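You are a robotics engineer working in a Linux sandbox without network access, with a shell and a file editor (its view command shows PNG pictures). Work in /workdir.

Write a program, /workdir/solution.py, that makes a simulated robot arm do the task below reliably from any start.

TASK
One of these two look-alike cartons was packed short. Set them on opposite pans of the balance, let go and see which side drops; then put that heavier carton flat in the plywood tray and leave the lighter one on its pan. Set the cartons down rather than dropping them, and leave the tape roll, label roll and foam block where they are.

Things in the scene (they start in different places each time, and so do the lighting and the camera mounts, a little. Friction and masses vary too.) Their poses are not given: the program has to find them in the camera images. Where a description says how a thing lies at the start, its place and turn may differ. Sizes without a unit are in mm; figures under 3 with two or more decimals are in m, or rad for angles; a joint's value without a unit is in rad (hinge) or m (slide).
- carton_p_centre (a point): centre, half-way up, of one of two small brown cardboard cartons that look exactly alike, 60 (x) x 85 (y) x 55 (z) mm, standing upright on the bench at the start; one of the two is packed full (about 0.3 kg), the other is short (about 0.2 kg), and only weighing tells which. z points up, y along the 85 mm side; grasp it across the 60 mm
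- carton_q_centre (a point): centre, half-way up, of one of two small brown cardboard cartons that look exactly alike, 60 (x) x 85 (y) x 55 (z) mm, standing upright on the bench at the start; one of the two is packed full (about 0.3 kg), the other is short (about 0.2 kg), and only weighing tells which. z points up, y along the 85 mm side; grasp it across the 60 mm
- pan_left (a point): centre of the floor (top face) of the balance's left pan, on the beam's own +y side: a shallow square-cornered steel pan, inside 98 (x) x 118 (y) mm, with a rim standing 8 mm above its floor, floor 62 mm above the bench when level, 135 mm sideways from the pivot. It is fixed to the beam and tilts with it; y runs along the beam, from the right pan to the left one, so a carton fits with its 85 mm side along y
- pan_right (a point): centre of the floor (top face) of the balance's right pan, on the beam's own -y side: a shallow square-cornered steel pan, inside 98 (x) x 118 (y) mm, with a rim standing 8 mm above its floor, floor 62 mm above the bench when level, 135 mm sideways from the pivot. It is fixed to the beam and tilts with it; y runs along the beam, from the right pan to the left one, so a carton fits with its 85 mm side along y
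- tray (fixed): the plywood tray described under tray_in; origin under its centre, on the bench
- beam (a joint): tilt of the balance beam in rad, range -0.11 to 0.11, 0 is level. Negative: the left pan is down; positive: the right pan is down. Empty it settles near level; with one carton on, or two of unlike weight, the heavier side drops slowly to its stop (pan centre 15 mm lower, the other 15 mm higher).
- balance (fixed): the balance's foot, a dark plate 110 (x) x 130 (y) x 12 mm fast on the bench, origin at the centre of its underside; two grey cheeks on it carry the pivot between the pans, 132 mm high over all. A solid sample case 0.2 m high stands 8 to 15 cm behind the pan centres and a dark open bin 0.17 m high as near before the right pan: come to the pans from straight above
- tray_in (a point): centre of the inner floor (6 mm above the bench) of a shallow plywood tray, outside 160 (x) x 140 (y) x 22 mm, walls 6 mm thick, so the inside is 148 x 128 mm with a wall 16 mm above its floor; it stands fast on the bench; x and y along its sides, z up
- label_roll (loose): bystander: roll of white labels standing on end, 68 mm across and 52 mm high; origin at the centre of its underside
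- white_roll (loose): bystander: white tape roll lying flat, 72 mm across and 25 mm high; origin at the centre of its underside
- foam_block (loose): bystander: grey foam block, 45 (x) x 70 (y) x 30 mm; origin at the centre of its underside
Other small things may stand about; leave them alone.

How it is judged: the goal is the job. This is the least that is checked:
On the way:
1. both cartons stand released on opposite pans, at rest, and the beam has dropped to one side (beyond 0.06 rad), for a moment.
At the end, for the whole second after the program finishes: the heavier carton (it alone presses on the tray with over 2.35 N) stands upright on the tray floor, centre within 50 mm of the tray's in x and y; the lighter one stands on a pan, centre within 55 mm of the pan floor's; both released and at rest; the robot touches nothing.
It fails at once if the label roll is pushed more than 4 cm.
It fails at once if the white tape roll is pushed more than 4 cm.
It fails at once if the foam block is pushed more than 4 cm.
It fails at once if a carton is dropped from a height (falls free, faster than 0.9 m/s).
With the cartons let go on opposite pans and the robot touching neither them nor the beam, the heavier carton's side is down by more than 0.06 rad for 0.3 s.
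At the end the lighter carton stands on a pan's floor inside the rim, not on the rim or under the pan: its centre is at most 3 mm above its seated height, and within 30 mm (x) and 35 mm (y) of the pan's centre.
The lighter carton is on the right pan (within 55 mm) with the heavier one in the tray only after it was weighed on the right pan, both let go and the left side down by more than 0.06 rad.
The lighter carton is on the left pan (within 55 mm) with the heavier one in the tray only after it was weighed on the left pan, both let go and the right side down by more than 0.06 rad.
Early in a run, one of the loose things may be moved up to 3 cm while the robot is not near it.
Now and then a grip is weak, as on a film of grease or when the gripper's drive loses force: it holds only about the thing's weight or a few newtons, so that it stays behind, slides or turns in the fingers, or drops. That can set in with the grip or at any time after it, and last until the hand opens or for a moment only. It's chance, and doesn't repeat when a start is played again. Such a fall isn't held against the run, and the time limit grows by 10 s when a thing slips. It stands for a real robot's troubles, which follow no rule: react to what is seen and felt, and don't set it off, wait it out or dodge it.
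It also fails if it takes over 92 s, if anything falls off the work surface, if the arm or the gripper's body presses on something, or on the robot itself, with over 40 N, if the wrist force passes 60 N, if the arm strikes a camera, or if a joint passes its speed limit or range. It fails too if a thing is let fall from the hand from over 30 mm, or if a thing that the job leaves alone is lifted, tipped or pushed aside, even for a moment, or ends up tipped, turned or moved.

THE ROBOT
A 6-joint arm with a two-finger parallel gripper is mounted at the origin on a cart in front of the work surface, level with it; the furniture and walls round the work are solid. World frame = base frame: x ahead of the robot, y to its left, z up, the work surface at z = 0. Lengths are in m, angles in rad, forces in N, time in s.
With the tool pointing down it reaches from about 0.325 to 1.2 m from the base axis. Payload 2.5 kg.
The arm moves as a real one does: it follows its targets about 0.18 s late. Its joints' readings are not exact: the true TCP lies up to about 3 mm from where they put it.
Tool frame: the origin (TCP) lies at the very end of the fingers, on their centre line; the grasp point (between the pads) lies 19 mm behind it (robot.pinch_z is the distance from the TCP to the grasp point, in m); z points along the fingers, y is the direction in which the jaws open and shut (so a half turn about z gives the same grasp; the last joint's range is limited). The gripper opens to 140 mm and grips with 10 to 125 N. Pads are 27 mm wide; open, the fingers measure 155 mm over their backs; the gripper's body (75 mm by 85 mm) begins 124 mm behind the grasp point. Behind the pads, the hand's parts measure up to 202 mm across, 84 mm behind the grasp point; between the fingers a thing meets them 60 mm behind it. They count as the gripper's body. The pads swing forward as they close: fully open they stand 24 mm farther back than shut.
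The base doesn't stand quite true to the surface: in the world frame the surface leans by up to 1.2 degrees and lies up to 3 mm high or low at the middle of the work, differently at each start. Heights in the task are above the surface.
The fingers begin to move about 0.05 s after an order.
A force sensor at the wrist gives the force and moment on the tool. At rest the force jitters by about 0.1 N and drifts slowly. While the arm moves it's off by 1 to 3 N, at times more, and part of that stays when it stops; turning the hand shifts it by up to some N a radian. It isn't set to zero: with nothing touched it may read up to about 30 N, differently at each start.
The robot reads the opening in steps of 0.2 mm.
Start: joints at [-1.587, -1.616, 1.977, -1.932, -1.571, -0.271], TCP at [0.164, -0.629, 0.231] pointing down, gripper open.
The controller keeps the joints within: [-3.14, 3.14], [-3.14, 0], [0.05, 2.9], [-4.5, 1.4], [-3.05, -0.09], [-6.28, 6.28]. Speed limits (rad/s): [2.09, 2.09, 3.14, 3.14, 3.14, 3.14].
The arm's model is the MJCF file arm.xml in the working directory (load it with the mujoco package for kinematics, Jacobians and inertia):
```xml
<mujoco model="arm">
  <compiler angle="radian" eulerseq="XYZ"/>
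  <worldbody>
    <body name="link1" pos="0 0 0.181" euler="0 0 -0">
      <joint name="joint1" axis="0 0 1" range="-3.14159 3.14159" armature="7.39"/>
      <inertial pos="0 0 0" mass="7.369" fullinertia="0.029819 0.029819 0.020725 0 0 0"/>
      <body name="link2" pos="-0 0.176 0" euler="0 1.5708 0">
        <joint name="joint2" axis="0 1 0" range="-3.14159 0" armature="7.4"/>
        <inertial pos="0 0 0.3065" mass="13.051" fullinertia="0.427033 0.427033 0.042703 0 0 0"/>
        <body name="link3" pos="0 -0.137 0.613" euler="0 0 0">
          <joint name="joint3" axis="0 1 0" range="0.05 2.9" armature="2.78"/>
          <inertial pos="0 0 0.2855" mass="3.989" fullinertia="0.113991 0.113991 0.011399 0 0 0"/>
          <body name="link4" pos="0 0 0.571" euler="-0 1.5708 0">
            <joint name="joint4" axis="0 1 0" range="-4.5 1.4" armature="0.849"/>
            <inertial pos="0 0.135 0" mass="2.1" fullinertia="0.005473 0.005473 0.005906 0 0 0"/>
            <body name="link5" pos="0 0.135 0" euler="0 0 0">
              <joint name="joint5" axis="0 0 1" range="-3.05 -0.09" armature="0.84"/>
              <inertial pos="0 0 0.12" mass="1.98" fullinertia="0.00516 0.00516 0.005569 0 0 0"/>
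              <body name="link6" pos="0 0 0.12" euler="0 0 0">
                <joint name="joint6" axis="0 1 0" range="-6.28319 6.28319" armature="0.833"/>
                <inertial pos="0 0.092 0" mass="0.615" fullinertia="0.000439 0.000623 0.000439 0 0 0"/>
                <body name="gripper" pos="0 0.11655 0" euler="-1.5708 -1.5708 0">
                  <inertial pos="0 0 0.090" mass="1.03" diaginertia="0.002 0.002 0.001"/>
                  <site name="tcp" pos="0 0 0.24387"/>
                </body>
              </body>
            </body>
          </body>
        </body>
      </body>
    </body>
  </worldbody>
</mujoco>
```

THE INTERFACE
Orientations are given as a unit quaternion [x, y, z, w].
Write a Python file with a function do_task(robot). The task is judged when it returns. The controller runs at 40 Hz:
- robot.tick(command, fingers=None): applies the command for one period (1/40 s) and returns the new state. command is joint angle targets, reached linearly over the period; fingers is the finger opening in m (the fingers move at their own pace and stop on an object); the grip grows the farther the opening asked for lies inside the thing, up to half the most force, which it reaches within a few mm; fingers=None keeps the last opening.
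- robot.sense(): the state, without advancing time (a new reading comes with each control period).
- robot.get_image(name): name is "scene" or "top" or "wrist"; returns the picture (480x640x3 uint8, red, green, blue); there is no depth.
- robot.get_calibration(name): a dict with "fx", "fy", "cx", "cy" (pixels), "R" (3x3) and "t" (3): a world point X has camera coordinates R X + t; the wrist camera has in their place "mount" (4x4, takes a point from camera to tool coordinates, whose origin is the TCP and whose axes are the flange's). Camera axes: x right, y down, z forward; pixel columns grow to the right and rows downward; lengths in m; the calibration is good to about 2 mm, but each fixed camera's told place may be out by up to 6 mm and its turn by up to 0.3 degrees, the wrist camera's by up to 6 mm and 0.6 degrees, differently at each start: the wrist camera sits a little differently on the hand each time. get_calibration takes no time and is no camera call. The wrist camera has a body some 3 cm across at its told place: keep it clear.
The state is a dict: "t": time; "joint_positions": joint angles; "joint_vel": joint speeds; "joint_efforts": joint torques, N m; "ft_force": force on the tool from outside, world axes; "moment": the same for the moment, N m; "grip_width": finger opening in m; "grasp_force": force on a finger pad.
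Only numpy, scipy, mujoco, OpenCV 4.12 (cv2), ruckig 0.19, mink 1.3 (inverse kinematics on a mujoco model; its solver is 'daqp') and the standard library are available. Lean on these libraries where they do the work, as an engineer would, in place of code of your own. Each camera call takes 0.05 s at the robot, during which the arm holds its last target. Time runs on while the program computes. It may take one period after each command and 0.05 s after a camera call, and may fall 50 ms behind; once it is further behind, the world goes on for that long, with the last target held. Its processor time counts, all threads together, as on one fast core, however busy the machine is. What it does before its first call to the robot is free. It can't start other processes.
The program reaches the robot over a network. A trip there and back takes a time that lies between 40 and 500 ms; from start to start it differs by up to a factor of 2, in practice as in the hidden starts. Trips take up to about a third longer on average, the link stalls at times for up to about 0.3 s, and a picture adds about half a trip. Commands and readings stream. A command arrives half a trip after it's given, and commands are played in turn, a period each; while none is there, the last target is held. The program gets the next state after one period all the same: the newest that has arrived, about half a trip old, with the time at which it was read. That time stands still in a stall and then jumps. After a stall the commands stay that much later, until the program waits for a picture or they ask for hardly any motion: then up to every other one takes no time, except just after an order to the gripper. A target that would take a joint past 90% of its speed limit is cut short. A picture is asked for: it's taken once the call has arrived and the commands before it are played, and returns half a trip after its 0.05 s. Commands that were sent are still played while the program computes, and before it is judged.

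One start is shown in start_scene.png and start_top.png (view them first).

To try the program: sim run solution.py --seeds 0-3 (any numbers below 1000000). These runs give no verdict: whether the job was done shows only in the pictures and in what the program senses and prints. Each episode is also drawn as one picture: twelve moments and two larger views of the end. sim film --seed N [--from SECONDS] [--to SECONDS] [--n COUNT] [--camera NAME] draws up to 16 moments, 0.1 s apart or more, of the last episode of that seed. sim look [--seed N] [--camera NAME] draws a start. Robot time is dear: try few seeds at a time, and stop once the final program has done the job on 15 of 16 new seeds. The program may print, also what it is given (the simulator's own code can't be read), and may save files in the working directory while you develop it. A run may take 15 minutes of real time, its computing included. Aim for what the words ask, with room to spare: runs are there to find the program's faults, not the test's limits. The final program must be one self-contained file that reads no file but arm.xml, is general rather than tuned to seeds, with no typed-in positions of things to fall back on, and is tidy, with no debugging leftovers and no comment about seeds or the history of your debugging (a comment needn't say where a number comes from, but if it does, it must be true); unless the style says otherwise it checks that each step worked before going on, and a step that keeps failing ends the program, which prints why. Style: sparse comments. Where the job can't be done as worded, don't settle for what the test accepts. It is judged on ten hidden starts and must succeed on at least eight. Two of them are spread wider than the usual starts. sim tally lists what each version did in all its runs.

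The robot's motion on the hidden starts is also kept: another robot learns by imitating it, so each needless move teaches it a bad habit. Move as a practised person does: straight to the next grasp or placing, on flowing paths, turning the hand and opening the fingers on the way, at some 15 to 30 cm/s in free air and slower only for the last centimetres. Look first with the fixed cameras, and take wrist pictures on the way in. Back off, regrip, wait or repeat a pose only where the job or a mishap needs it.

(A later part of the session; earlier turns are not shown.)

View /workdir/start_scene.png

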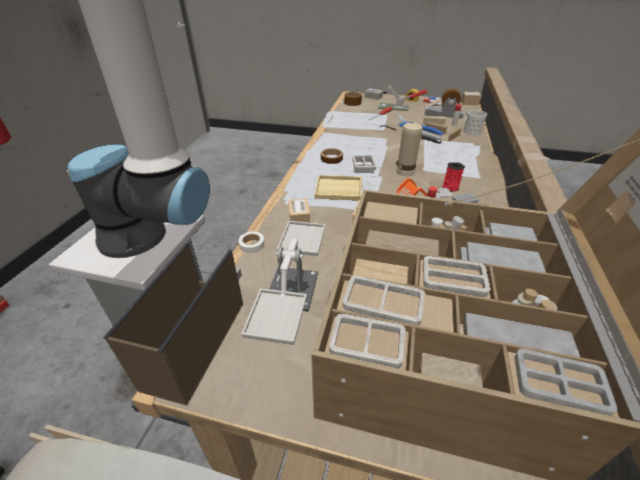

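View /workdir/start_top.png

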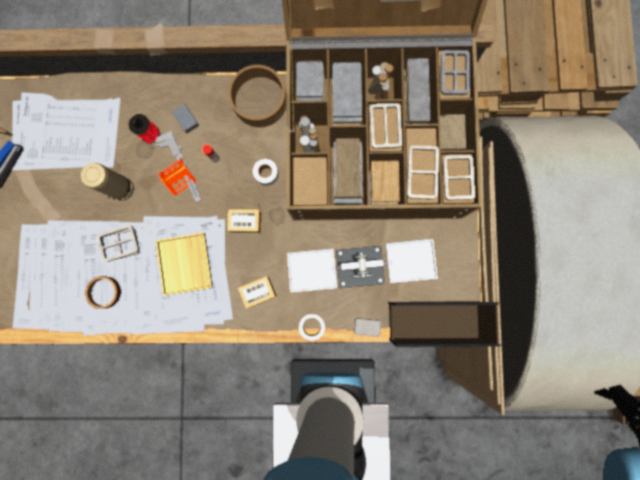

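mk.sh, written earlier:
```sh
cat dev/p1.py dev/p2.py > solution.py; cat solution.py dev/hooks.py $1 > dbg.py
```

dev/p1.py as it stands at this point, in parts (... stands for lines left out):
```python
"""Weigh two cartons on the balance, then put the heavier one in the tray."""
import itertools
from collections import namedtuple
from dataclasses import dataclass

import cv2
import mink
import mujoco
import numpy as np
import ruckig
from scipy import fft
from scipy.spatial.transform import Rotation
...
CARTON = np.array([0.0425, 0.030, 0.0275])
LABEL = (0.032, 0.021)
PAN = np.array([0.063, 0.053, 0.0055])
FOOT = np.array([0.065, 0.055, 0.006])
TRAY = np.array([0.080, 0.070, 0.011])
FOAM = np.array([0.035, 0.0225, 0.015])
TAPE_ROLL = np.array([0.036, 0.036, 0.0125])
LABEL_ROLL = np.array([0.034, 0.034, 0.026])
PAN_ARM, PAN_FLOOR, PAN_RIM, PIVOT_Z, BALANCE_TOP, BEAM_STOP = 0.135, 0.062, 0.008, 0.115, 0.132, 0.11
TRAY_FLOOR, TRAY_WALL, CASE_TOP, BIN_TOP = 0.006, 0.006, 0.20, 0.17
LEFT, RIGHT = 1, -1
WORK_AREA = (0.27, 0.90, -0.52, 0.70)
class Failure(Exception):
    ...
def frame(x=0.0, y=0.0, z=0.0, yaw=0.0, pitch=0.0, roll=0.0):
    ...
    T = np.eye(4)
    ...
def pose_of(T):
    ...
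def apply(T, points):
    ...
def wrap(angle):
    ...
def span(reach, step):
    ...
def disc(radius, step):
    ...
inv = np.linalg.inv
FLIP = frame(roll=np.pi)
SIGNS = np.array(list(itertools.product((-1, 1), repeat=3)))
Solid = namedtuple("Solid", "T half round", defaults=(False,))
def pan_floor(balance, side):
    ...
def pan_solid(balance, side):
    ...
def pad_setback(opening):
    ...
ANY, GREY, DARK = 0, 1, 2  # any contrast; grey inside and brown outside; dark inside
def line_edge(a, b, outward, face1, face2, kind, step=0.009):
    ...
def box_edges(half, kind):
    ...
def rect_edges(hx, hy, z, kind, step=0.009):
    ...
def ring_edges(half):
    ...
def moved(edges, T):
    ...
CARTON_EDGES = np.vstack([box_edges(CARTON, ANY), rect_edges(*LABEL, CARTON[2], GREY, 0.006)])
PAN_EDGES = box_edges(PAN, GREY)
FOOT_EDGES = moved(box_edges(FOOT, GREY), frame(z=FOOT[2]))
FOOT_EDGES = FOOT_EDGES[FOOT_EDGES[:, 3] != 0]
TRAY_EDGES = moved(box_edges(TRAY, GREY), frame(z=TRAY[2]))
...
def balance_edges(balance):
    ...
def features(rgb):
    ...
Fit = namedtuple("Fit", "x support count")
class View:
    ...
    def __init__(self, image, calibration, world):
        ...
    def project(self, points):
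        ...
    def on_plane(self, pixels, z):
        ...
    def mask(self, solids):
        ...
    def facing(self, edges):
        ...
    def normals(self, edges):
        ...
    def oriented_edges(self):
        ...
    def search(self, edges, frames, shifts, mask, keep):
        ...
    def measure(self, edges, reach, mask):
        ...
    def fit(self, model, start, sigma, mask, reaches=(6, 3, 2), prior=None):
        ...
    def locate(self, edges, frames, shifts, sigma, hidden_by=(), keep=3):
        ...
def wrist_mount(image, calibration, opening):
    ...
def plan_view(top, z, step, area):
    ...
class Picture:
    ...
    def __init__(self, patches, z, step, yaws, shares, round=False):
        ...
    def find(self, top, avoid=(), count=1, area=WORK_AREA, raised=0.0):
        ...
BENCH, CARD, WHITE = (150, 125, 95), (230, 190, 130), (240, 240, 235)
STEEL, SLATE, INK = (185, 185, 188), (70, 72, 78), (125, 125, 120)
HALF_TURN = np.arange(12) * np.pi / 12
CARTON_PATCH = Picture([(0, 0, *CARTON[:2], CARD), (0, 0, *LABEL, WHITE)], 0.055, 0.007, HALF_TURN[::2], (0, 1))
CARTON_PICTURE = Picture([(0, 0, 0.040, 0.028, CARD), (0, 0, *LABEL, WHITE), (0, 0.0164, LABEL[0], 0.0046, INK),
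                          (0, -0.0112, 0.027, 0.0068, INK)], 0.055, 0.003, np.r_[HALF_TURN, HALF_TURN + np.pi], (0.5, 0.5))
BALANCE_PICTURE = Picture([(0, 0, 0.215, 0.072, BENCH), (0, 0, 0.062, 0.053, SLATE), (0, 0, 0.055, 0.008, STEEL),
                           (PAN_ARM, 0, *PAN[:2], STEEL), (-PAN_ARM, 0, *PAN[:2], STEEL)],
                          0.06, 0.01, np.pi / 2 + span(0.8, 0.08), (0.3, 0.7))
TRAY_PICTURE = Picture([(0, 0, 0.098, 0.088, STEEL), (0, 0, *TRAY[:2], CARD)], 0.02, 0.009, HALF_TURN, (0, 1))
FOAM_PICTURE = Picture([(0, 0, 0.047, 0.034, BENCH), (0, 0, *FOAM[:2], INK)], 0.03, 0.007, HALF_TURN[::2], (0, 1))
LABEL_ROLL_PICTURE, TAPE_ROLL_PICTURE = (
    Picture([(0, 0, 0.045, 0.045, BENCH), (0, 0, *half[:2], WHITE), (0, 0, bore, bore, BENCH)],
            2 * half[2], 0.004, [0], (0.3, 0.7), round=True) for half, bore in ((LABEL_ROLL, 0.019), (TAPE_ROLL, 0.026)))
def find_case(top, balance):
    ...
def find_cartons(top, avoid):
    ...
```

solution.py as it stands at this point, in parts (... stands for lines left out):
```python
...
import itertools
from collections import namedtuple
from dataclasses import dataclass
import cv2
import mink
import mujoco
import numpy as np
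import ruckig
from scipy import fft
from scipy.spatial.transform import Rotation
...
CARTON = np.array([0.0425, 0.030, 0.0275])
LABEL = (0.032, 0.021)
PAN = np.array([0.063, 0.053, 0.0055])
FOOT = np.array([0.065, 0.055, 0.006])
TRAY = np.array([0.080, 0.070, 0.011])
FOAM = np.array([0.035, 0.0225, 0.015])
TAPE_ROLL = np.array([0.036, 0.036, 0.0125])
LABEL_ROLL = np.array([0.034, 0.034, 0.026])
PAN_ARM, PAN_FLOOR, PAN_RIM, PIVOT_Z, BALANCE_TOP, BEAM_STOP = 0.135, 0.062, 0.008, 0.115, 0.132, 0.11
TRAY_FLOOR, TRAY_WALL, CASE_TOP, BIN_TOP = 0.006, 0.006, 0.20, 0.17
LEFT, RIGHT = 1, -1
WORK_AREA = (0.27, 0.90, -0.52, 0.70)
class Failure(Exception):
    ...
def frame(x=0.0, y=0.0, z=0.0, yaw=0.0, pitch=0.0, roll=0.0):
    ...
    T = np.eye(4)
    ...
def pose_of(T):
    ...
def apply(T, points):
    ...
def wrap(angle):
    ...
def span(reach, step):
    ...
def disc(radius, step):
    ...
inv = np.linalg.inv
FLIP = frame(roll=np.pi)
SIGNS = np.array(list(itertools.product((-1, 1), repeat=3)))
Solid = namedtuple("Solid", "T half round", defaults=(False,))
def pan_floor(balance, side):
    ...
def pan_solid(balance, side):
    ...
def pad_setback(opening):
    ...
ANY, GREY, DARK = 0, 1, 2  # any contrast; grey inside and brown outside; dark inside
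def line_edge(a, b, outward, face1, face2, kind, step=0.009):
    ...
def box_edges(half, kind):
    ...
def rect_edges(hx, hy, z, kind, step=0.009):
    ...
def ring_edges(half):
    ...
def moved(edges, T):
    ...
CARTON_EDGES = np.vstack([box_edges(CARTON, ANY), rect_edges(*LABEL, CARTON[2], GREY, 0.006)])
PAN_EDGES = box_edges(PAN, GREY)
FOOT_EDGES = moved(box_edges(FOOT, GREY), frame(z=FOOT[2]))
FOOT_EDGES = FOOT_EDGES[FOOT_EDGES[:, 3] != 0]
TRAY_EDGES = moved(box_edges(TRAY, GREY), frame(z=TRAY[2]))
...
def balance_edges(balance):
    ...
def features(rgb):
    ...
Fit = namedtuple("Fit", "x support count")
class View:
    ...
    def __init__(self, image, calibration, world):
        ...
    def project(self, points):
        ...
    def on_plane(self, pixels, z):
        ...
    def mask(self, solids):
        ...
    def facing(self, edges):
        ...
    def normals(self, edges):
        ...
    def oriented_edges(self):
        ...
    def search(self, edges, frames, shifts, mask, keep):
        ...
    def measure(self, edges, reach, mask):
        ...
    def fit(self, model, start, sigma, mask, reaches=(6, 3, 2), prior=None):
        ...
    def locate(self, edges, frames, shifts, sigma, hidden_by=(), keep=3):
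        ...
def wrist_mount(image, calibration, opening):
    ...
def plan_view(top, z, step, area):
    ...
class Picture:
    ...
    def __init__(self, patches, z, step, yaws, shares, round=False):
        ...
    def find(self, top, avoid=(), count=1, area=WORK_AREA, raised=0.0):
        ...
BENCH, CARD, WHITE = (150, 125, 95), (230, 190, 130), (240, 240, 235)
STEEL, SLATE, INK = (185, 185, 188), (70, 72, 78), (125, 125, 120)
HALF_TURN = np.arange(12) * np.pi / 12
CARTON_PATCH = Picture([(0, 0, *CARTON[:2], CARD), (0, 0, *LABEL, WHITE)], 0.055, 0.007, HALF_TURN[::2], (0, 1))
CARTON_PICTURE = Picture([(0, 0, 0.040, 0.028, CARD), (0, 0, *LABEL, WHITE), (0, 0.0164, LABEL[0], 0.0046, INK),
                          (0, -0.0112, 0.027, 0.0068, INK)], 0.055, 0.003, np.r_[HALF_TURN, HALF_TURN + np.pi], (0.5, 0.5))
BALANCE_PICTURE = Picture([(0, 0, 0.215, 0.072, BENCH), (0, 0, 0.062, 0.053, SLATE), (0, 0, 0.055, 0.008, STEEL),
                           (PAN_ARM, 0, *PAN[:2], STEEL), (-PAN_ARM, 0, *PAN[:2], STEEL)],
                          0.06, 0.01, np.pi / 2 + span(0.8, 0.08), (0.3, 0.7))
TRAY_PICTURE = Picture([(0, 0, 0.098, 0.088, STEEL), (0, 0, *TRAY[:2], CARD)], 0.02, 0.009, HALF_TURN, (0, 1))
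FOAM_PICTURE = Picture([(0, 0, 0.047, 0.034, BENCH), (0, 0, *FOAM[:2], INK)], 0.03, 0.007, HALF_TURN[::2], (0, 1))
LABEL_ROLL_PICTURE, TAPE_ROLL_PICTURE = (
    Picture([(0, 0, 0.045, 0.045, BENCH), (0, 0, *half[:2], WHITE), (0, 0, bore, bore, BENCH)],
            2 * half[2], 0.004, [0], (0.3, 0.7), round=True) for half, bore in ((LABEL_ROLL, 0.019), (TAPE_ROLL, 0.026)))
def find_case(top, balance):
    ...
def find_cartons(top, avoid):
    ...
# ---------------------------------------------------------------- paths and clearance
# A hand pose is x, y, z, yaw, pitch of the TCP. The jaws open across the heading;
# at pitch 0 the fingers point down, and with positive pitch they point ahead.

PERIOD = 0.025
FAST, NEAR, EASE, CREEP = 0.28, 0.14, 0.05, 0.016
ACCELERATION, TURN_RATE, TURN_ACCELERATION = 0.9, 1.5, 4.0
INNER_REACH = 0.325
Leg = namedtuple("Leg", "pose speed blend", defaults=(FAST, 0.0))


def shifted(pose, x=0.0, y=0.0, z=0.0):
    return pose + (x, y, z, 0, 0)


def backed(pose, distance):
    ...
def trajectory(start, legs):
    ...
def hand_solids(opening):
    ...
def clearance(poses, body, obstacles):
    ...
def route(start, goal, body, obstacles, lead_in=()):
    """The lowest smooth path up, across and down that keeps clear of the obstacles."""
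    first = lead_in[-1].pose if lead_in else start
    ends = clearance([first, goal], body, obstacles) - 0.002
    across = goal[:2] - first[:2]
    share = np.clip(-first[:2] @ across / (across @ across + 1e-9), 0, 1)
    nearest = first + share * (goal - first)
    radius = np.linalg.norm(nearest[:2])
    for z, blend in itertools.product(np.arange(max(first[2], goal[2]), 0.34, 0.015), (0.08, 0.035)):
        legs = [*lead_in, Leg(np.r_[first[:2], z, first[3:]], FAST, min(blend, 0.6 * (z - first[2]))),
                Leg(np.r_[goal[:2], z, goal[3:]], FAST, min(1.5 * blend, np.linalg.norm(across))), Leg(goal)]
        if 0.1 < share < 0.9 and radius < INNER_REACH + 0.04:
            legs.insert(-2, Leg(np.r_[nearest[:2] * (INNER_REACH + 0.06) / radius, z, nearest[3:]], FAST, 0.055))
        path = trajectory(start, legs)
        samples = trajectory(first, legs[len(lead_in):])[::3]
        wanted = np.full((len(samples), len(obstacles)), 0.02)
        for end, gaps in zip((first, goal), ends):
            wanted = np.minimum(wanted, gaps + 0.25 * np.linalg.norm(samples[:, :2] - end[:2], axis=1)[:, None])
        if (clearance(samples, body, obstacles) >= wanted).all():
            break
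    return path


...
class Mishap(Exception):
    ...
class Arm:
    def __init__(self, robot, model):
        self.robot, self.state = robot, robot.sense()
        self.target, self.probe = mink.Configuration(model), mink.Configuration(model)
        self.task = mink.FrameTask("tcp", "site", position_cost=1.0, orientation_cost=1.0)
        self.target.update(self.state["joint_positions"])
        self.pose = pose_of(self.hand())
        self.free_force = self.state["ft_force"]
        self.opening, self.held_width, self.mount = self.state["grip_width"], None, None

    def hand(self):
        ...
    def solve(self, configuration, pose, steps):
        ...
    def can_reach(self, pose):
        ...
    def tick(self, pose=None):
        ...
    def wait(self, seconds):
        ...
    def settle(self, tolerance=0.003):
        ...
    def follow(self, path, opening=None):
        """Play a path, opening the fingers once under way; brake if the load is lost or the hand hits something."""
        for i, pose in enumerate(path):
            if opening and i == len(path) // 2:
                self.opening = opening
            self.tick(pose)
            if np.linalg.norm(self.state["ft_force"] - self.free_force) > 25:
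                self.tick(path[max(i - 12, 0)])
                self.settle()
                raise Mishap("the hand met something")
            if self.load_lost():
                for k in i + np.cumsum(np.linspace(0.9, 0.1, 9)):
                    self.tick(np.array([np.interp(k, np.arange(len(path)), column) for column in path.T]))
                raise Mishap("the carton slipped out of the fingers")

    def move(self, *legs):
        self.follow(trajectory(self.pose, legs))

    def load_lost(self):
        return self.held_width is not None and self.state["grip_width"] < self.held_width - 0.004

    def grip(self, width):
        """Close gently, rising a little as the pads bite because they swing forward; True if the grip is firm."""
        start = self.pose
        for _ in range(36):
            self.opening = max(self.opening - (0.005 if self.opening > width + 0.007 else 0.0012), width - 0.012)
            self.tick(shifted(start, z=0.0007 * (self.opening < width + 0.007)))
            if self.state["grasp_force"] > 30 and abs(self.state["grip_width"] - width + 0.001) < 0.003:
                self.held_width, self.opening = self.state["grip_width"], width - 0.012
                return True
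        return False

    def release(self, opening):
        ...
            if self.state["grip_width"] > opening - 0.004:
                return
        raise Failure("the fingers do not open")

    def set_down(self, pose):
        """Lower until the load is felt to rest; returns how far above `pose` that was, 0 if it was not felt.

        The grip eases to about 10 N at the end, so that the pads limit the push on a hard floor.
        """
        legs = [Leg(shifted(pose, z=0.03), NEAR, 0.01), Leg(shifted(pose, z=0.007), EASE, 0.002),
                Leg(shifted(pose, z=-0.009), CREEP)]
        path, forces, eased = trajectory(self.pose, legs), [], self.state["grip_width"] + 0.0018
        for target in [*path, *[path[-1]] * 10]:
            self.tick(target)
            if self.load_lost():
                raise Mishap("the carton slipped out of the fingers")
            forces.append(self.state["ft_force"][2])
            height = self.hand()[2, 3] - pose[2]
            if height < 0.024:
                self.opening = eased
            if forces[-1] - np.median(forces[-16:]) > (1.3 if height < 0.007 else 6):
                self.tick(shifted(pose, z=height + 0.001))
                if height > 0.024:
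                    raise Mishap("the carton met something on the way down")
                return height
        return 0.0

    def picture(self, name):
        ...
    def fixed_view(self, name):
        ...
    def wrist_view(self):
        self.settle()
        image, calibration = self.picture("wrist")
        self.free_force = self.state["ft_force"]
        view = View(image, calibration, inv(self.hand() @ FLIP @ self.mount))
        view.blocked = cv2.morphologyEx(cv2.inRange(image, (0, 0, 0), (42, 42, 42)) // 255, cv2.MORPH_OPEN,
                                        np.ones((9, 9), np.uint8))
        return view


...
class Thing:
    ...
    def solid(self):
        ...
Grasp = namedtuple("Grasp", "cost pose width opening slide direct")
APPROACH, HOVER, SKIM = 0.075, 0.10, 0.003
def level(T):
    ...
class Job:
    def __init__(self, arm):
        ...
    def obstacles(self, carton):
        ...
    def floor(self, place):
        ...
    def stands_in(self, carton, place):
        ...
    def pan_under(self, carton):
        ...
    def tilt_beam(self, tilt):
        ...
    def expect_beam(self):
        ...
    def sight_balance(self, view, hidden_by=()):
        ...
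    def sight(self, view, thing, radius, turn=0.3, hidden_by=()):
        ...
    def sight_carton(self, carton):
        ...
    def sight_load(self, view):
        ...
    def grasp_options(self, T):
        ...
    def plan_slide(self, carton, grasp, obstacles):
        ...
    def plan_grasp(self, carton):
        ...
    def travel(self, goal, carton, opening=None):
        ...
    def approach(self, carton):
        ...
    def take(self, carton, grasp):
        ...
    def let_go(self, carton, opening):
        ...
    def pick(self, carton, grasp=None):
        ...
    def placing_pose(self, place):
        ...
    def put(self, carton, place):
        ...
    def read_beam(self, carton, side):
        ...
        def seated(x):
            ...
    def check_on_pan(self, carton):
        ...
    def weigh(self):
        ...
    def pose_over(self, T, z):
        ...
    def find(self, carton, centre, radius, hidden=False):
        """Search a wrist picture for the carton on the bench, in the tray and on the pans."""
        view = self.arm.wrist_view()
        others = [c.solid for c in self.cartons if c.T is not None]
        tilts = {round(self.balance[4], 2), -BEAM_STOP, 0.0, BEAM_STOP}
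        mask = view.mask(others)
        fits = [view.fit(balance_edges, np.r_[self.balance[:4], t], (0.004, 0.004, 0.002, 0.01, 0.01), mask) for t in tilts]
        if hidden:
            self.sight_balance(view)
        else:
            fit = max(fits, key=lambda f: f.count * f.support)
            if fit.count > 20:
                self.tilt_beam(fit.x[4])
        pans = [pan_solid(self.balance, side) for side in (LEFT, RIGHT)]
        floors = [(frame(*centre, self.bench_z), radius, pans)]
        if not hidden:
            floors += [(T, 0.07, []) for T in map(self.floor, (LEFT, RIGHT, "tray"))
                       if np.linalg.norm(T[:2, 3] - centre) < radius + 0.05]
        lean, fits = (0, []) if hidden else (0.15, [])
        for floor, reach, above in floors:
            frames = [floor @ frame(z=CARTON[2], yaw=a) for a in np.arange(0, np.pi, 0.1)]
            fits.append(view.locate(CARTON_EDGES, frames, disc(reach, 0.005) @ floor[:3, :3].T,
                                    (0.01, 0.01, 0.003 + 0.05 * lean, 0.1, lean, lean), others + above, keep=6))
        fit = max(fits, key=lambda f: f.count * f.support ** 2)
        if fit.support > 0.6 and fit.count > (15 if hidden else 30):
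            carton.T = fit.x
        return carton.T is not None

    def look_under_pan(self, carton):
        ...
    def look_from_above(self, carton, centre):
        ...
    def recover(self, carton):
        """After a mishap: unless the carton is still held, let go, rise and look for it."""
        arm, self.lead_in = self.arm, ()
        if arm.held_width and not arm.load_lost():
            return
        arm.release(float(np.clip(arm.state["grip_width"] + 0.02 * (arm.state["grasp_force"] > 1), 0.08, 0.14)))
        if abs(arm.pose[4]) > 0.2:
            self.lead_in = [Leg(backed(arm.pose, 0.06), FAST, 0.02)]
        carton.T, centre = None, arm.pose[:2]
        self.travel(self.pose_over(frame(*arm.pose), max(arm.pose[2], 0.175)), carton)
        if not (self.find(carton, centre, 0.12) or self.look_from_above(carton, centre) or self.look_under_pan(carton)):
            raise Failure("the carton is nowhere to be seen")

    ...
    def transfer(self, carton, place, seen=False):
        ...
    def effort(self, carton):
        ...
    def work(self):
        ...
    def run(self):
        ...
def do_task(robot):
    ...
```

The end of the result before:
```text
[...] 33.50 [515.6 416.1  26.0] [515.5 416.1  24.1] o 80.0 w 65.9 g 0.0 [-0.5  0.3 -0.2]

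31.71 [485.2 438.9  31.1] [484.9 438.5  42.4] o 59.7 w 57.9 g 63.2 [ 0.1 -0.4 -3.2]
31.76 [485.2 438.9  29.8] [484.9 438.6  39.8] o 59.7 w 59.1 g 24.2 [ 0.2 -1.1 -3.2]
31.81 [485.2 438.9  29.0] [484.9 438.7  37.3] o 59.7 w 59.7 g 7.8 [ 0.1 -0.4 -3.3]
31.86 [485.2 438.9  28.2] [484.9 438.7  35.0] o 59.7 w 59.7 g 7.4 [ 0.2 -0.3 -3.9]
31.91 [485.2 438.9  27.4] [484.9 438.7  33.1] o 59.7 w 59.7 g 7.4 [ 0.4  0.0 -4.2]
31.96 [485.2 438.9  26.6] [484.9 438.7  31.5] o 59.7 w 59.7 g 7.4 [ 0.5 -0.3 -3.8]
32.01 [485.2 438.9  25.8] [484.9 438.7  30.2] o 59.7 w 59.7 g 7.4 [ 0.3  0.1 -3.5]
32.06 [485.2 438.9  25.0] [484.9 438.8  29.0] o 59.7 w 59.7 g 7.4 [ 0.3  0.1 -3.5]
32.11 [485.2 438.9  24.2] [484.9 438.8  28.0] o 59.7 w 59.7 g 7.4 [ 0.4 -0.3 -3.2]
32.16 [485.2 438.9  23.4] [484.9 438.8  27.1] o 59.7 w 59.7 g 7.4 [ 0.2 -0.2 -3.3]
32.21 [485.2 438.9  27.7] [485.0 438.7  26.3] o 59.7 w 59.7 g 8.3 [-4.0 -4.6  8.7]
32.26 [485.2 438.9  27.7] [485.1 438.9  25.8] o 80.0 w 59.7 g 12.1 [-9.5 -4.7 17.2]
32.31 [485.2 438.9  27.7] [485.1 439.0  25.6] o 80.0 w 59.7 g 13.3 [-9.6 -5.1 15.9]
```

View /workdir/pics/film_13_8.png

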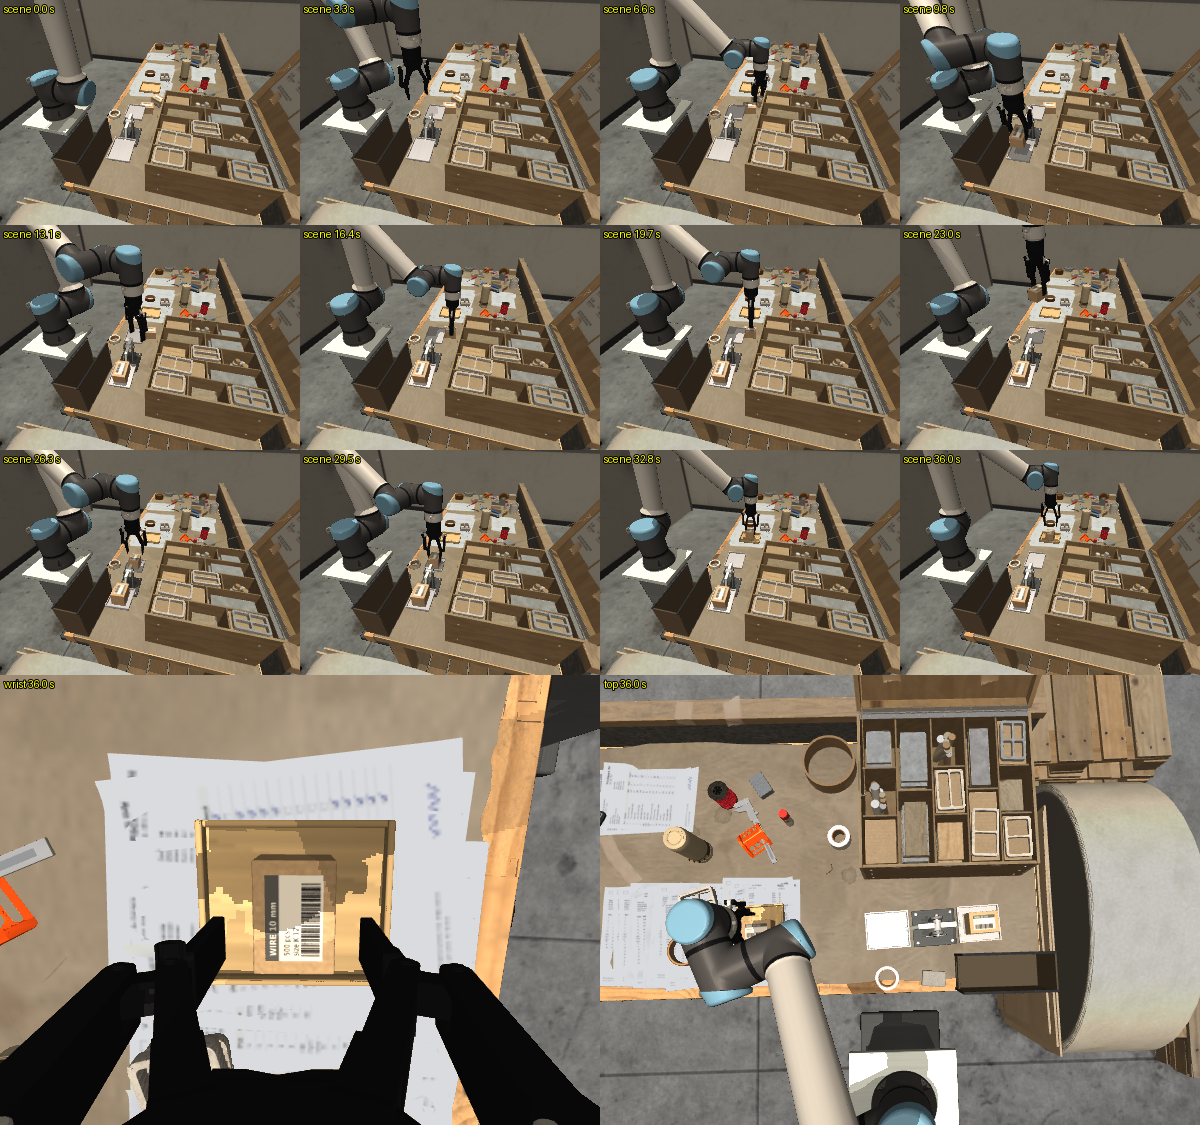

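```bash
cd /workdir; python - <<'E'
s=open('dev/p2.py').read()
s=s.replace('''    ends = clearance([first, goal], body, obstacles) - 0.002
''','''    ends = [clearance([shifted(end, z=z) for z in np.arange(0, 0.2, 0.015)], body, obstacles).min(0) - 0.002
            for end in (first, goal)]
''')
s=s.replace('''        path, forces, eased = trajectory(self.pose, legs), [], self.state["grip_width"] + 0.0018
''','''        path, forces = trajectory(self.pose, legs), []
        eased = self.state["grip_width"] + (self.state["grasp_force"] - EASED_GRIP) / PAD_STIFFNESS
''').replace("The grip eases to about 10 N at the end","The grip eases at the end")
s=s.replace("INNER_REACH = 0.325\n","INNER_REACH = 0.325\nFIRM_GRIP, EASED_GRIP, PAD_STIFFNESS = 30, 10, 33e3\n").replace('''self.state["grasp_force"] > 30 and''','''self.state["grasp_force"] > FIRM_GRIP and''')
s=s.replace('''            if self.load_lost():
                for k in i + np.cumsum(np.linspace(0.9, 0.1, 9)):
                    self.tick(np.array([np.interp(k, np.arange(len(path)), column) for column in path.T]))
                raise Mishap("the carton slipped out of the fingers")
''','''            weak = weak + 1 if self.held_width and self.state["grasp_force"] < FIRM_GRIP else 0
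            if self.load_lost() or weak > 2 and self.over_pickup():
                for k in i + np.cumsum(np.linspace(0.9, 0.1, 7)):
                    self.tick(np.array([np.interp(k, np.arange(len(path)), column) for column in path.T]))
                raise Mishap("the carton slips in the fingers")
''').replace('''        for i, pose in enumerate(path):
            if opening''','''        weak = 0
        for i, pose in enumerate(path):
            if opening''').replace("brake if the load is lost or","brake if the load slips or")
s=s.replace('''    def grip(self, width):''','''    def over_pickup(self):
        return np.linalg.norm(self.pose[:2] - self.pickup[:2]) < 0.015 and self.pose[2] < self.pickup[2] + 0.08

    def grip(self, width):''').replace("        start = self.pose\n        for _ in range(36)","        self.pickup = self.pose\n        for _ in range(36)").replace("self.tick(shifted(start, z=0.0007","self.tick(shifted(self.pickup, z=0.0007")
s=s.replace("        self.free_force = self.state[\"ft_force\"]\n        self.opening,","        self.free_force, self.pickup = self.state[\"ft_force\"], self.pose\n        self.opening,")
s=s.replace('''        if arm.held_width and not arm.load_lost():
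            return
''','''        arm.settle(0.005)
        if arm.held_width and not arm.load_lost():
            if not arm.over_pickup():
                return
            with suppress(Mishap):
                arm.set_down(np.r_[arm.pose[:2], arm.pickup[2:]])
''').replace("unless the carton is still held, let go, rise and look for it","carry on if the carton is well under way; else put it back, let go, rise and look for it")
s=s.replace('''            frames = [floor @ frame(z=CARTON[2], yaw=a) for a in np.arange(0, np.pi, 0.1)]
            fits.append(view.locate(CARTON_EDGES, frames, disc(reach, 0.005) @ floor[:3, :3].T,
                                    (0.01, 0.01, 0.003 + 0.05 * lean, 0.1, lean, lean), others + above, keep=6))
''','''            frames = [floor @ frame(z=CARTON[2], yaw=a) for a in np.arange(0, np.pi, 0.1)]
            fit = view.locate(CARTON_EDGES, frames, disc(reach, 0.005) @ floor[:3, :3].T,
                              (0.01, 0.01, 0.003 + 0.05 * lean, 0.1, lean, lean), others + above, keep=6)
            local = inv(floor) @ fit.x
            fits.append(fit._replace(x=floor @ frame(*pose_of(local)[:4])) if local[2, 2] > 0.998 else fit)
''')
open('dev/p2.py','w').write(s)
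s=open('dev/p1.py').read()
s=s.replace("from dataclasses","from contextlib import suppress\nfrom dataclasses")
open('dev/p1.py','w').write(s)
E
sh dev/mk.sh; sim run dbg.py --seeds 2,27,30,41
```

```text
seed 2: ran (52.13 s, 1.35 s of it while the program computed)
  peaks (forces smoothed over 0.04 s; joint_speed as a share of its limit): {'wrist_N': 31.47, 'joint_speed': 0.44}
  printed:
    0.21-4.52 travel [ 0.584   0.235   0.1188 -0.5236  0.    ]
    4.81-4.81 sight True [0.5796 0.2335 0.0283 2.7316 0.0005] (0.92 80)
    6.01-6.33 grip True 0.0589 41
    6.38 travel raised Mishap('the hand met something')
    Mishap: the hand met something
    6.38-7.86 set_down dz 0.8 mm grip 17
    8.03-9.06 travel [ 0.5796  0.2335  0.175  -0.41    0.    ]
    9.06-9.35 find True [[-0.9153 -0.4027  0.      0.5805]
     [ 0.4027 -0.9153  0.      0.234 ]
     [ 0.      0.      1.      0.0318]
     [ 0.      0.      0.      1.    ]]
    9.35-10.16 travel [ 0.5805  0.234   0.1232 -0.4145  0.    ]
    10.45-10.45 sight True [0.5808 0.2337 0.0305 2.7289 0.0005] (0.92 79)
    11.68-12.00 grip True 0.0587 40
    12.05 travel raised Mishap('the hand met something')
    Mishap: the hand met something
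    12.05-13.53 set_down dz 0.8 mm grip 16
    13.70-14.70 travel [ 0.5808  0.2337  0.175  -0.4127  0.    ]
    14.70-15.02 find True [[-0.9155 -0.4023  0.      0.5814]
     [ 0.4023 -0.9155  0.      0.2342]
     [ 0.      0.      1.      0.0311]
     [ 0.      0.      0.      1.    ]]
    15.02-15.82 travel [ 0.5814  0.2342  0.1224 -0.414   0.    ]
    16.12-16.12 sight True [0.5815 0.2341 0.0296 2.7286 0.0002] (0.93 80)
    17.52-17.87 grip True 0.0585 47
    17.87-20.89 travel [ 0.5297 -0.2462  0.1308 -1.5519  0.    ]
    21.34-21.34 sight_load [-0.0004  0.0005  0.0091 -3.1392  0.0034] (0.86 65)
    21.34-21.34 sight_balance [ 0.5242 -0.1148 -0.003   1.5931  0.0003] (0.88 37)
    21.34-22.92 set_down dz -0.0 mm grip 11
    23.09-25.19 travel [ 0.5189  0.1217  0.1422 -1.5485  0.7   ]
    25.57-25.57 sight_balance [ 0.5236 -0.115  -0.0015  1.5909  0.1108] (0.66 84)
    25.19-25.57 find False 
    25.57-27.04 travel [ 0.5184  0.1444  0.26   -1.5485  0.    ]
    27.04-27.31 find True [[-0.0716 -0.9974  0.      0.5391]
     [ 0.9974 -0.0716  0.      0.1433]
     [ 0.      0.      1.      0.0292]
     [ 0.      0.      0.      1.    ]]
    27.31-28.51 travel [ 0.5391  0.1433  0.1206 -1.4991  0.    ]
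    28.84-28.84 sight_balance [ 0.5238 -0.115  -0.0011  1.592   0.1113] (0.98 41)
    28.84-28.84 sight True [0.5388 0.1417 0.0278 1.6367 0.0004] (0.85 73)
    30.12-30.45 grip True 0.0589 41
    30.50 travel raised Mishap('the hand met something')
    Mishap: the hand met something
    30.50-31.98 set_down dz 0.8 mm grip 14
    32.15-33.17 travel [ 0.5388  0.1417  0.175  -1.5049  0.    ]
    33.17-33.56 find True [[-0.0658 -0.9978  0.      0.5399]
     [ 0.9978 -0.0658  0.      0.1415]
     [ 0.      0.      1.      0.0292]
     [ 0.      0.      0.      1.    ]]
    33.56-34.42 travel [ 0.5399  0.1415  0.1205 -1.505   0.    ]
    34.80-34.80 sight_balance [ 0.5238 -0.1151 -0.0007  1.593   0.1119] (0.98 42)
    34.80-34.80 sight True [0.54   0.1417 0.0281 1.6379 0.0005] (0.87 75)
    36.03-36.36 grip True 0.0587 41
    36.41 travel raised Mishap('the hand met something')
    Mishap: the hand met something
    36.41-37.88 set_down dz 0.8 mm grip 14
    38.06-39.08 travel [ 0.54    0.1417  0.175  -1.5037  0.    ]
    39.08-39.38 find True [[-0.0627 -0.998   0.      0.5407]
     [ 0.998  -0.0627  0.      0.1416]
     [ 0.      0.      1.      0.0304]
     [ 0.      0.      0.      1.    ]]
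    39.38-40.17 travel [ 0.5407  0.1416  0.1217 -1.508   0.    ]
    40.48-40.48 sight_balance [ 0.5238 -0.1151 -0.0012  1.5926  0.1116] (0.98 42)
    40.48-40.48 sight True [0.5412 0.1417 0.0279 1.6387 0.0004] (0.85 73)
    41.70-42.02 grip True 0.0587 41
    42.08 travel raised Mishap('the hand met something')
    Mishap: the hand met something
    42.08-43.55 set_down dz 0.8 mm grip 14
    43.73-44.75 travel [ 0.5412  0.1417  0.175  -1.5029  0.    ]
    44.75-45.03 find True [[-0.0667 -0.9978  0.      0.5421]
     [ 0.9978 -0.0667  0.      0.1417]
     [ 0.      0.      1.      0.0308]
     [ 0.      0.      0.      1.    ]]
    45.03-45.85 travel [ 0.5421  0.1417  0.1221 -1.5041  0.    ]
    46.14-46.14 sight_balance [ 0.5239 -0.115  -0.001   1.5933  0.1125] (0.98 42)
    46.14-46.14 sight True [0.5423 0.1415 0.0279 1.6416 0.0004] (0.84 73)
    47.37-47.69 grip True 0.0587 41
    47.74 travel raised Mishap('the hand met something')
    Mishap: the hand met something
    47.74-49.22 set_down dz 0.8 mm grip 14
    49.39-50.42 travel [ 0.5423  0.1415  0.175  -1.5     0.    ]
    50.42-50.71 find True [[-0.0704 -0.9975  0.      0.5432]
     [ 0.9975 -0.0704  0.      0.1417]
     [ 0.      0.      1.      0.0303]
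     [ 0.      0.      0.      1.    ]]
    Stopped: too many mishaps
    force dips []
    end 50.71 /workdir/data/r_506769.pkl
seed 27: ran (55.01 s, 1.41 s of it while the program computed)
  peaks (forces smoothed over 0.04 s; joint_speed as a share of its limit): {'wrist_N': 36.66, 'joint_speed': 0.57}
  printed:
    0.22-0.22 plan_grasp cost 10.61 [ 0.4595  0.1502  0.0151 -1.8326  0.35  ] open 0.109 slide [-0.0166  0.0618  0.    ] False
    0.22-4.28 travel [ 0.577   0.123   0.1188 -0.5236  0.    ]
    4.57-4.57 sight_balance [ 0.5072 -0.0764  0.0008  1.7767  0.0003] (0.61 38)
    4.57-4.57 sight True [ 0.5894  0.1093  0.029  -0.4076 -0.0004] (0.87 75)
    5.90-6.22 grip True 0.0589 41
    6.28 travel raised Mishap('the hand met something')
    Mishap: the hand met something
    6.28-7.74 set_down dz 0.8 mm grip 14
    7.97-9.00 travel [ 0.5894  0.1093  0.175  -0.4076  0.    ]
    9.00-9.45 find True [[-0.916  -0.4011  0.      0.5898]
     [ 0.4011 -0.916   0.      0.1087]
     [ 0.      0.      1.      0.0309]
     [ 0.      0.      0.      1.    ]]
    9.45-9.45 plan_grasp cost 10.70 [ 0.4595  0.1502  0.0151 -1.8326  0.35  ] open 0.109 slide [-0.0166  0.0618  0.    ] False
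    9.45-10.29 travel [ 0.5898  0.1087  0.1222 -0.4127  0.    ]
    10.58-10.58 sight_balance [ 0.5069 -0.0764  0.001   1.7759 -0.0005] (0.66 37)
    10.58-10.58 sight True [ 0.5899  0.1085  0.0303  2.7347 -0.0003] (0.92 79)
    11.86-12.21 grip True 0.0583 59
    12.21-14.66 travel [ 0.5344 -0.2086  0.1318 -1.3657  0.    ]
    14.92-14.92 sight_load [-0.0006 -0.0001  0.0087  3.1415 -0.004 ] (0.87 66)
    14.92-14.92 sight_balance [ 0.5082 -0.0794 -0.0008  1.7747  0.0001] (0.98 29)
    14.92-16.49 set_down dz 0.0 mm grip 13
    16.68-16.68 plan_grasp cost 10.61 [ 0.4595  0.1502  0.0151 -1.8326  0.35  ] open 0.109 slide [-0.0166  0.0618  0.    ] False
    16.68-19.00 travel [ 0.4683  0.1833  0.1091 -1.8326  0.35  ]
    19.46-19.46 sight_balance [ 0.5072 -0.0782  0.002   1.7716  0.1105] (0.74 50)
    19.46-19.46 sight True [ 0.4537  0.1441  0.0298 -0.1672  0.    ] (0.89 73)
    19.46-19.46 plan_grasp cost 10.17 [ 0.4536  0.1436  0.0175 -1.738   0.3496] open 0.109 slide [-0.0166  0.0618  0.    ] False
    20.77-21.09 grip True 0.0838 43
    Mishap: the hand met something
    21.14-22.62 set_down dz 1.0 mm grip 10
    22.79-24.29 travel [ 0.4536  0.1436  0.175  -1.738   0.    ]
    24.29-24.52 find True [[-0.9849 -0.1729  0.      0.4549]
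     [ 0.1729 -0.9849  0.      0.1446]
     [ 0.      0.      1.      0.03  ]
     [ 0.      0.      0.      1.    ]]
    24.52-24.52 plan_grasp cost 10.16 [ 0.4548  0.1441  0.0177 -1.7446  0.35  ] open 0.109 slide [-0.0166  0.0618  0.    ] False
    24.52-25.50 travel [ 0.4607  0.1779  0.1116 -1.7446  0.35  ]
    25.77-25.77 sight_balance [ 0.5075 -0.0781  0.0025  1.7709  0.1142] (0.71 50)
    25.77-25.77 sight True [ 0.4539  0.1438  0.0305  2.9742 -0.0001] (0.89 74)
    25.77-25.77 plan_grasp cost 10.16 [ 0.4538  0.1433  0.0182 -1.7382  0.3497] open 0.109 slide [-0.0166  0.0618  0.    ] False
    27.05-27.37 grip True 0.0843 30
    28.62-30.88 travel [ 0.4373  0.2056  0.1229 -0.1674  0.0001]
    31.14-31.14 sight_balance [ 0.5101 -0.0781  0.0029  1.7789  0.1101] (0.75 44)
    31.14-31.14 sight True [ 0.438   0.2048  0.0308  2.9768 -0.0004] (0.90 78)
    32.37-32.69 grip True 0.0587 40
    32.74 travel raised Mishap('the hand met something')
    Mishap: the hand met something
    32.74-34.42 set_down dz 0.9 mm grip 16
    34.79-35.79 travel [ 0.438   0.2048  0.175  -0.1647  0.    ]
    35.79-36.31 find True [[-0.9859 -0.1674  0.      0.4381]
     [ 0.1674 -0.9859  0.      0.2043]
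     [ 0.      0.      1.      0.0306]
     [ 0.      0.      0.      1.    ]]
    36.31-37.16 travel [ 0.4381  0.2043  0.1219 -0.1682  0.    ]
    37.45-37.45 sight_balance [ 0.5093 -0.0782  0.0022  1.7781  0.1115] (0.77 45)
    37.45-37.45 sight True [ 0.438   0.2043  0.0298  2.975  -0.0002] (0.90 78)
    38.67-39.00 grip True 0.0589 40
    39.04 travel raised Mishap('the hand met something')
    Mishap: the hand met something
    39.04-40.52 set_down dz 0.9 mm grip 16
    40.70-41.70 travel [ 0.438   0.2043  0.175  -0.1666  0.    ]
    41.70-42.01 find True [[-0.984  -0.1674  0.0612  0.4363]
     [ 0.1656 -0.9856 -0.0346  0.2043]
     [ 0.0661 -0.0239  0.9975  0.0298]
     [ 0.      0.      0.      1.    ]]
    42.01-42.98 travel [ 0.4422  0.2033  0.1209 -0.1667 -0.0662]
    43.23-43.23 sight_balance [ 0.5092 -0.0784  0.0015  1.7781  0.1125] (0.75 41)
    43.23-43.23 sight True [0.4374 0.2043 0.0286 2.9754 0.0194] (0.88 76)
    44.47-44.79 grip True 0.0589 41
    44.84 travel raised Mishap('the hand met something')
    Mishap: the hand met something
    44.84-46.32 set_down dz 0.8 mm grip 13
    46.49-47.52 travel [ 0.4373  0.2044  0.175  -0.1662  0.    ]
    47.52-47.81 find True [[ 0.9854  0.1632  0.0488  0.4369]
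     [-0.1581  0.9829 -0.0943  0.2058]
     [-0.0634  0.0852  0.9943  0.0308]
     [ 0.      0.      0.      1.    ]]
    47.81-48.68 travel [ 0.4426  0.2049  0.1219 -0.1591 -0.0635]
    48.98-48.98 sight_balance [ 0.5091 -0.0785  0.0012  1.7779  0.1136] (0.77 40)
    48.98-48.98 sight True [ 0.4373  0.2056  0.0287 -0.1752 -0.0396] (0.78 67)
    50.25-50.58 grip True 0.0589 41
    50.62 travel raised Mishap('the hand met something')
    Mishap: the hand met something
    50.62-52.09 set_down dz 0.9 mm grip 13
    52.27-53.30 travel [ 0.437   0.2056  0.175  -0.1752  0.    ]
    53.30-53.59 find True [[-0.9856 -0.1693  0.      0.4389]
     [ 0.1693 -0.9856  0.      0.2046]
     [ 0.      0.      1.      0.0306]
     [ 0.      0.      0.      1.    ]]
    Stopped: too many mishaps
    force dips []
    end 53.59 /workdir/data/r_518229.pkl
seed 30: stopped at 17.99 s: the force at the wrist passed 60 N (17.99 s, 0.53 s of it while the program computed)
  peaks (forces smoothed over 0.04 s; joint_speed as a share of its limit): {'wrist_N': 61.1, 'joint_speed': 0.49}
  printed:
    0.21-4.62 travel [ 0.636   0.228   0.1188 -0.2618  0.    ]
    4.93-4.93 sight True [ 0.6246  0.2543  0.025   2.755  -0.0003] (0.87 75)
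    6.28-6.61 grip True 0.0587 41
    6.61-9.48 travel [ 0.5206 -0.1263  0.1308 -1.3513  0.    ]
    9.78-9.78 sight_load [-0.0009  0.0003  0.008   3.1406 -0.0165] (0.88 68)
    9.78-9.78 sight_balance [ 0.4992  0.0059 -0.      1.7872  0.    ] (0.94 32)
    9.78-11.32 set_down dz 0.0 mm grip 8
    11.53-13.68 travel [ 0.4484  0.237   0.1422 -1.3544  0.7   ]
    13.99-13.99 sight_balance [ 0.4992  0.0098 -0.0002  1.7923  0.109 ] (0.58 74)
    13.68-13.99 find True [[-0.7005 -0.7137  0.      0.5007]
     [ 0.7137 -0.7005  0.      0.1674]
     [ 0.      0.      1.      0.0246]
     [ 0.      0.      0.      1.    ]]
    13.99-13.99 plan_grasp cost 12.06 [ 0.4992  0.1659  0.0131 -2.3655  0.6   ] open 0.109 slide [0.1005 0.0269 0.    ] False
    13.99-15.40 travel [ 0.5395  0.2054  0.0956 -2.3655  0.6   ]
    15.72-15.72 sight_balance [ 0.4956  0.0069 -0.0022  1.775   0.1075] (0.55 65)
    15.72-15.72 sight True [ 0.4973  0.1663  0.0224  2.3631 -0.0001] (0.91 40)
    15.72-15.72 plan_grasp cost 11.36 [ 0.5039  0.1731  0.01   -2.3493  0.3504] open 0.109 slide [0.1005 0.0269 0.    ] False
    17.09-17.43 grip True 0.0840 47
    Mishap: the hand met something
    force dips []
    end 17.95 /workdir/data/r_343578.pkl
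seed 41: ran (37.0 s, 0.42 s of it while the program computed)
  peaks (forces smoothed over 0.04 s; joint_speed as a share of its limit): {'wrist_N': 20.28, 'joint_speed': 0.53}
  printed:
    0.24-4.38 travel [ 0.419   0.249   0.1188 -0.      0.    ]
    4.72-4.72 sight_balance [ 0.558   0.0238  0.0001  1.6526 -0.    ] (0.72 32)
    4.72-4.72 sight True [ 0.4247  0.2467  0.0238 -3.0577  0.0005] (0.91 79)
    5.97-6.33 grip True 0.0587 44
    6.33-9.35 travel [ 0.569  -0.1107  0.1309  1.6526 -0.    ]
    9.69-9.69 sight_load [0.0003 0.0003 0.0081 3.1403 0.0087] (0.85 67)
    9.69-9.69 sight_balance [ 0.5587  0.0234  0.0007  1.6521 -0.0001] (0.72 41)
    9.69-11.04 set_down dz 5.3 mm grip 12
    11.32-14.32 travel [0.5394 0.2592 0.1422 4.7937 0.7   ]
    14.72-14.72 sight_balance [0.5582 0.0259 0.0011 1.6516 0.1083] (0.60 73)
    14.32-14.72 find True [[-0.9835 -0.1808  0.      0.6011]
     [ 0.1808 -0.9835  0.      0.1965]
     [ 0.      0.      1.      0.0244]
     [ 0.      0.      0.      1.    ]]
    14.72-14.72 plan_grasp cost 11.74 [0.6025 0.2043 0.0129 4.5306 0.6   ] open 0.109 slide [0.0541 0.0145 0.    ] False
    14.72-15.62 travel [0.6127 0.2598 0.0954 4.5306 0.6   ]
    15.95-15.95 sight_balance [ 0.5561  0.0242 -0.0018  1.6408  0.1073] (0.60 51)
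    15.95-15.95 sight True [0.6003 0.1957 0.0237 2.93   0.    ] (0.87 55)
    15.95-15.95 plan_grasp cost 11.70 [0.602  0.2034 0.0122 4.5008 0.6008] open 0.109 slide [0.0541 0.0145 0.    ] False
    17.27-17.62 grip True 0.0836 46
    18.87-21.17 travel [0.6544 0.2102 0.116  2.93   0.    ]
    21.53-21.53 sight_balance [ 0.5574  0.0244 -0.0024  1.6462  0.1099] (0.70 48)
    21.53-21.53 sight True [ 0.6552  0.2102  0.0248  2.9274 -0.0004] (0.84 72)
    21.53-21.53 sight True [ 0.7753  0.1786  0.0259  0.     -0.    ] (0.54 42)
    22.79-23.14 grip True 0.0587 45
    23.14-25.19 travel [0.547  0.1619 0.1434 1.6462 0.11  ]
    25.48-25.48 sight_load [ 0.0013 -0.0001  0.0094  0.0002 -0.0291] (0.88 69)
    25.48-25.48 sight_balance [ 0.5578  0.0232 -0.0009  1.6459  0.1103] (0.97 33)
    25.48-26.86 set_down dz 1.4 mm grip 8
    27.06-27.93 travel [0.5475 0.1598 0.1755 1.6457 0.    ]
    27.93-28.20 read_beam -0.112 [ 0.5484  0.1533  0.0751  1.6374 -0.1124] [0.93 0.92 0.9  0.32 0.4 ]
       fixed check 0.67 [ 0.5686 -0.1098] [ 0.5696 -0.1118]
    28.48-28.62 read_beam -0.114 [ 0.5485  0.1538  0.0748  1.6377 -0.114 ] [0.93 0.91 0.89 0.53 0.39]
    29.90-30.25 grip True 0.0585 44
    30.25-32.55 travel [ 0.4842  0.4469  0.0748  1.3396 -0.    ]
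    32.92-32.92 sight_load [ 0.0001 -0.      0.0075 -0.0001 -0.0305] (0.86 66)
    32.92-34.23 set_down dz 3.1 mm grip 14
    34.44-35.19 travel [0.4907 0.4442 0.0996 1.3454 0.    ]
    35.53-35.53 sight True [ 0.4909  0.4447  0.0292  1.3415 -0.0002] (0.81 70)
       fixed check 0.81 [ 0.5683 -0.1085] [ 0.5693 -0.1075]
    Done: the heavier carton is in the tray, the lighter on the right pan
    force dips []
    end 35.67 /workdir/data/r_024419.pkl
seed 2 drawn, picture: /workdir/pics/film_17_2.png
seed 27 drawn, picture: /workdir/pics/film_17_27.png
seed 30 drawn, picture: /workdir/pics/film_17_30.png
seed 41 drawn, picture: /workdir/pics/film_17_41.png
4 run
```

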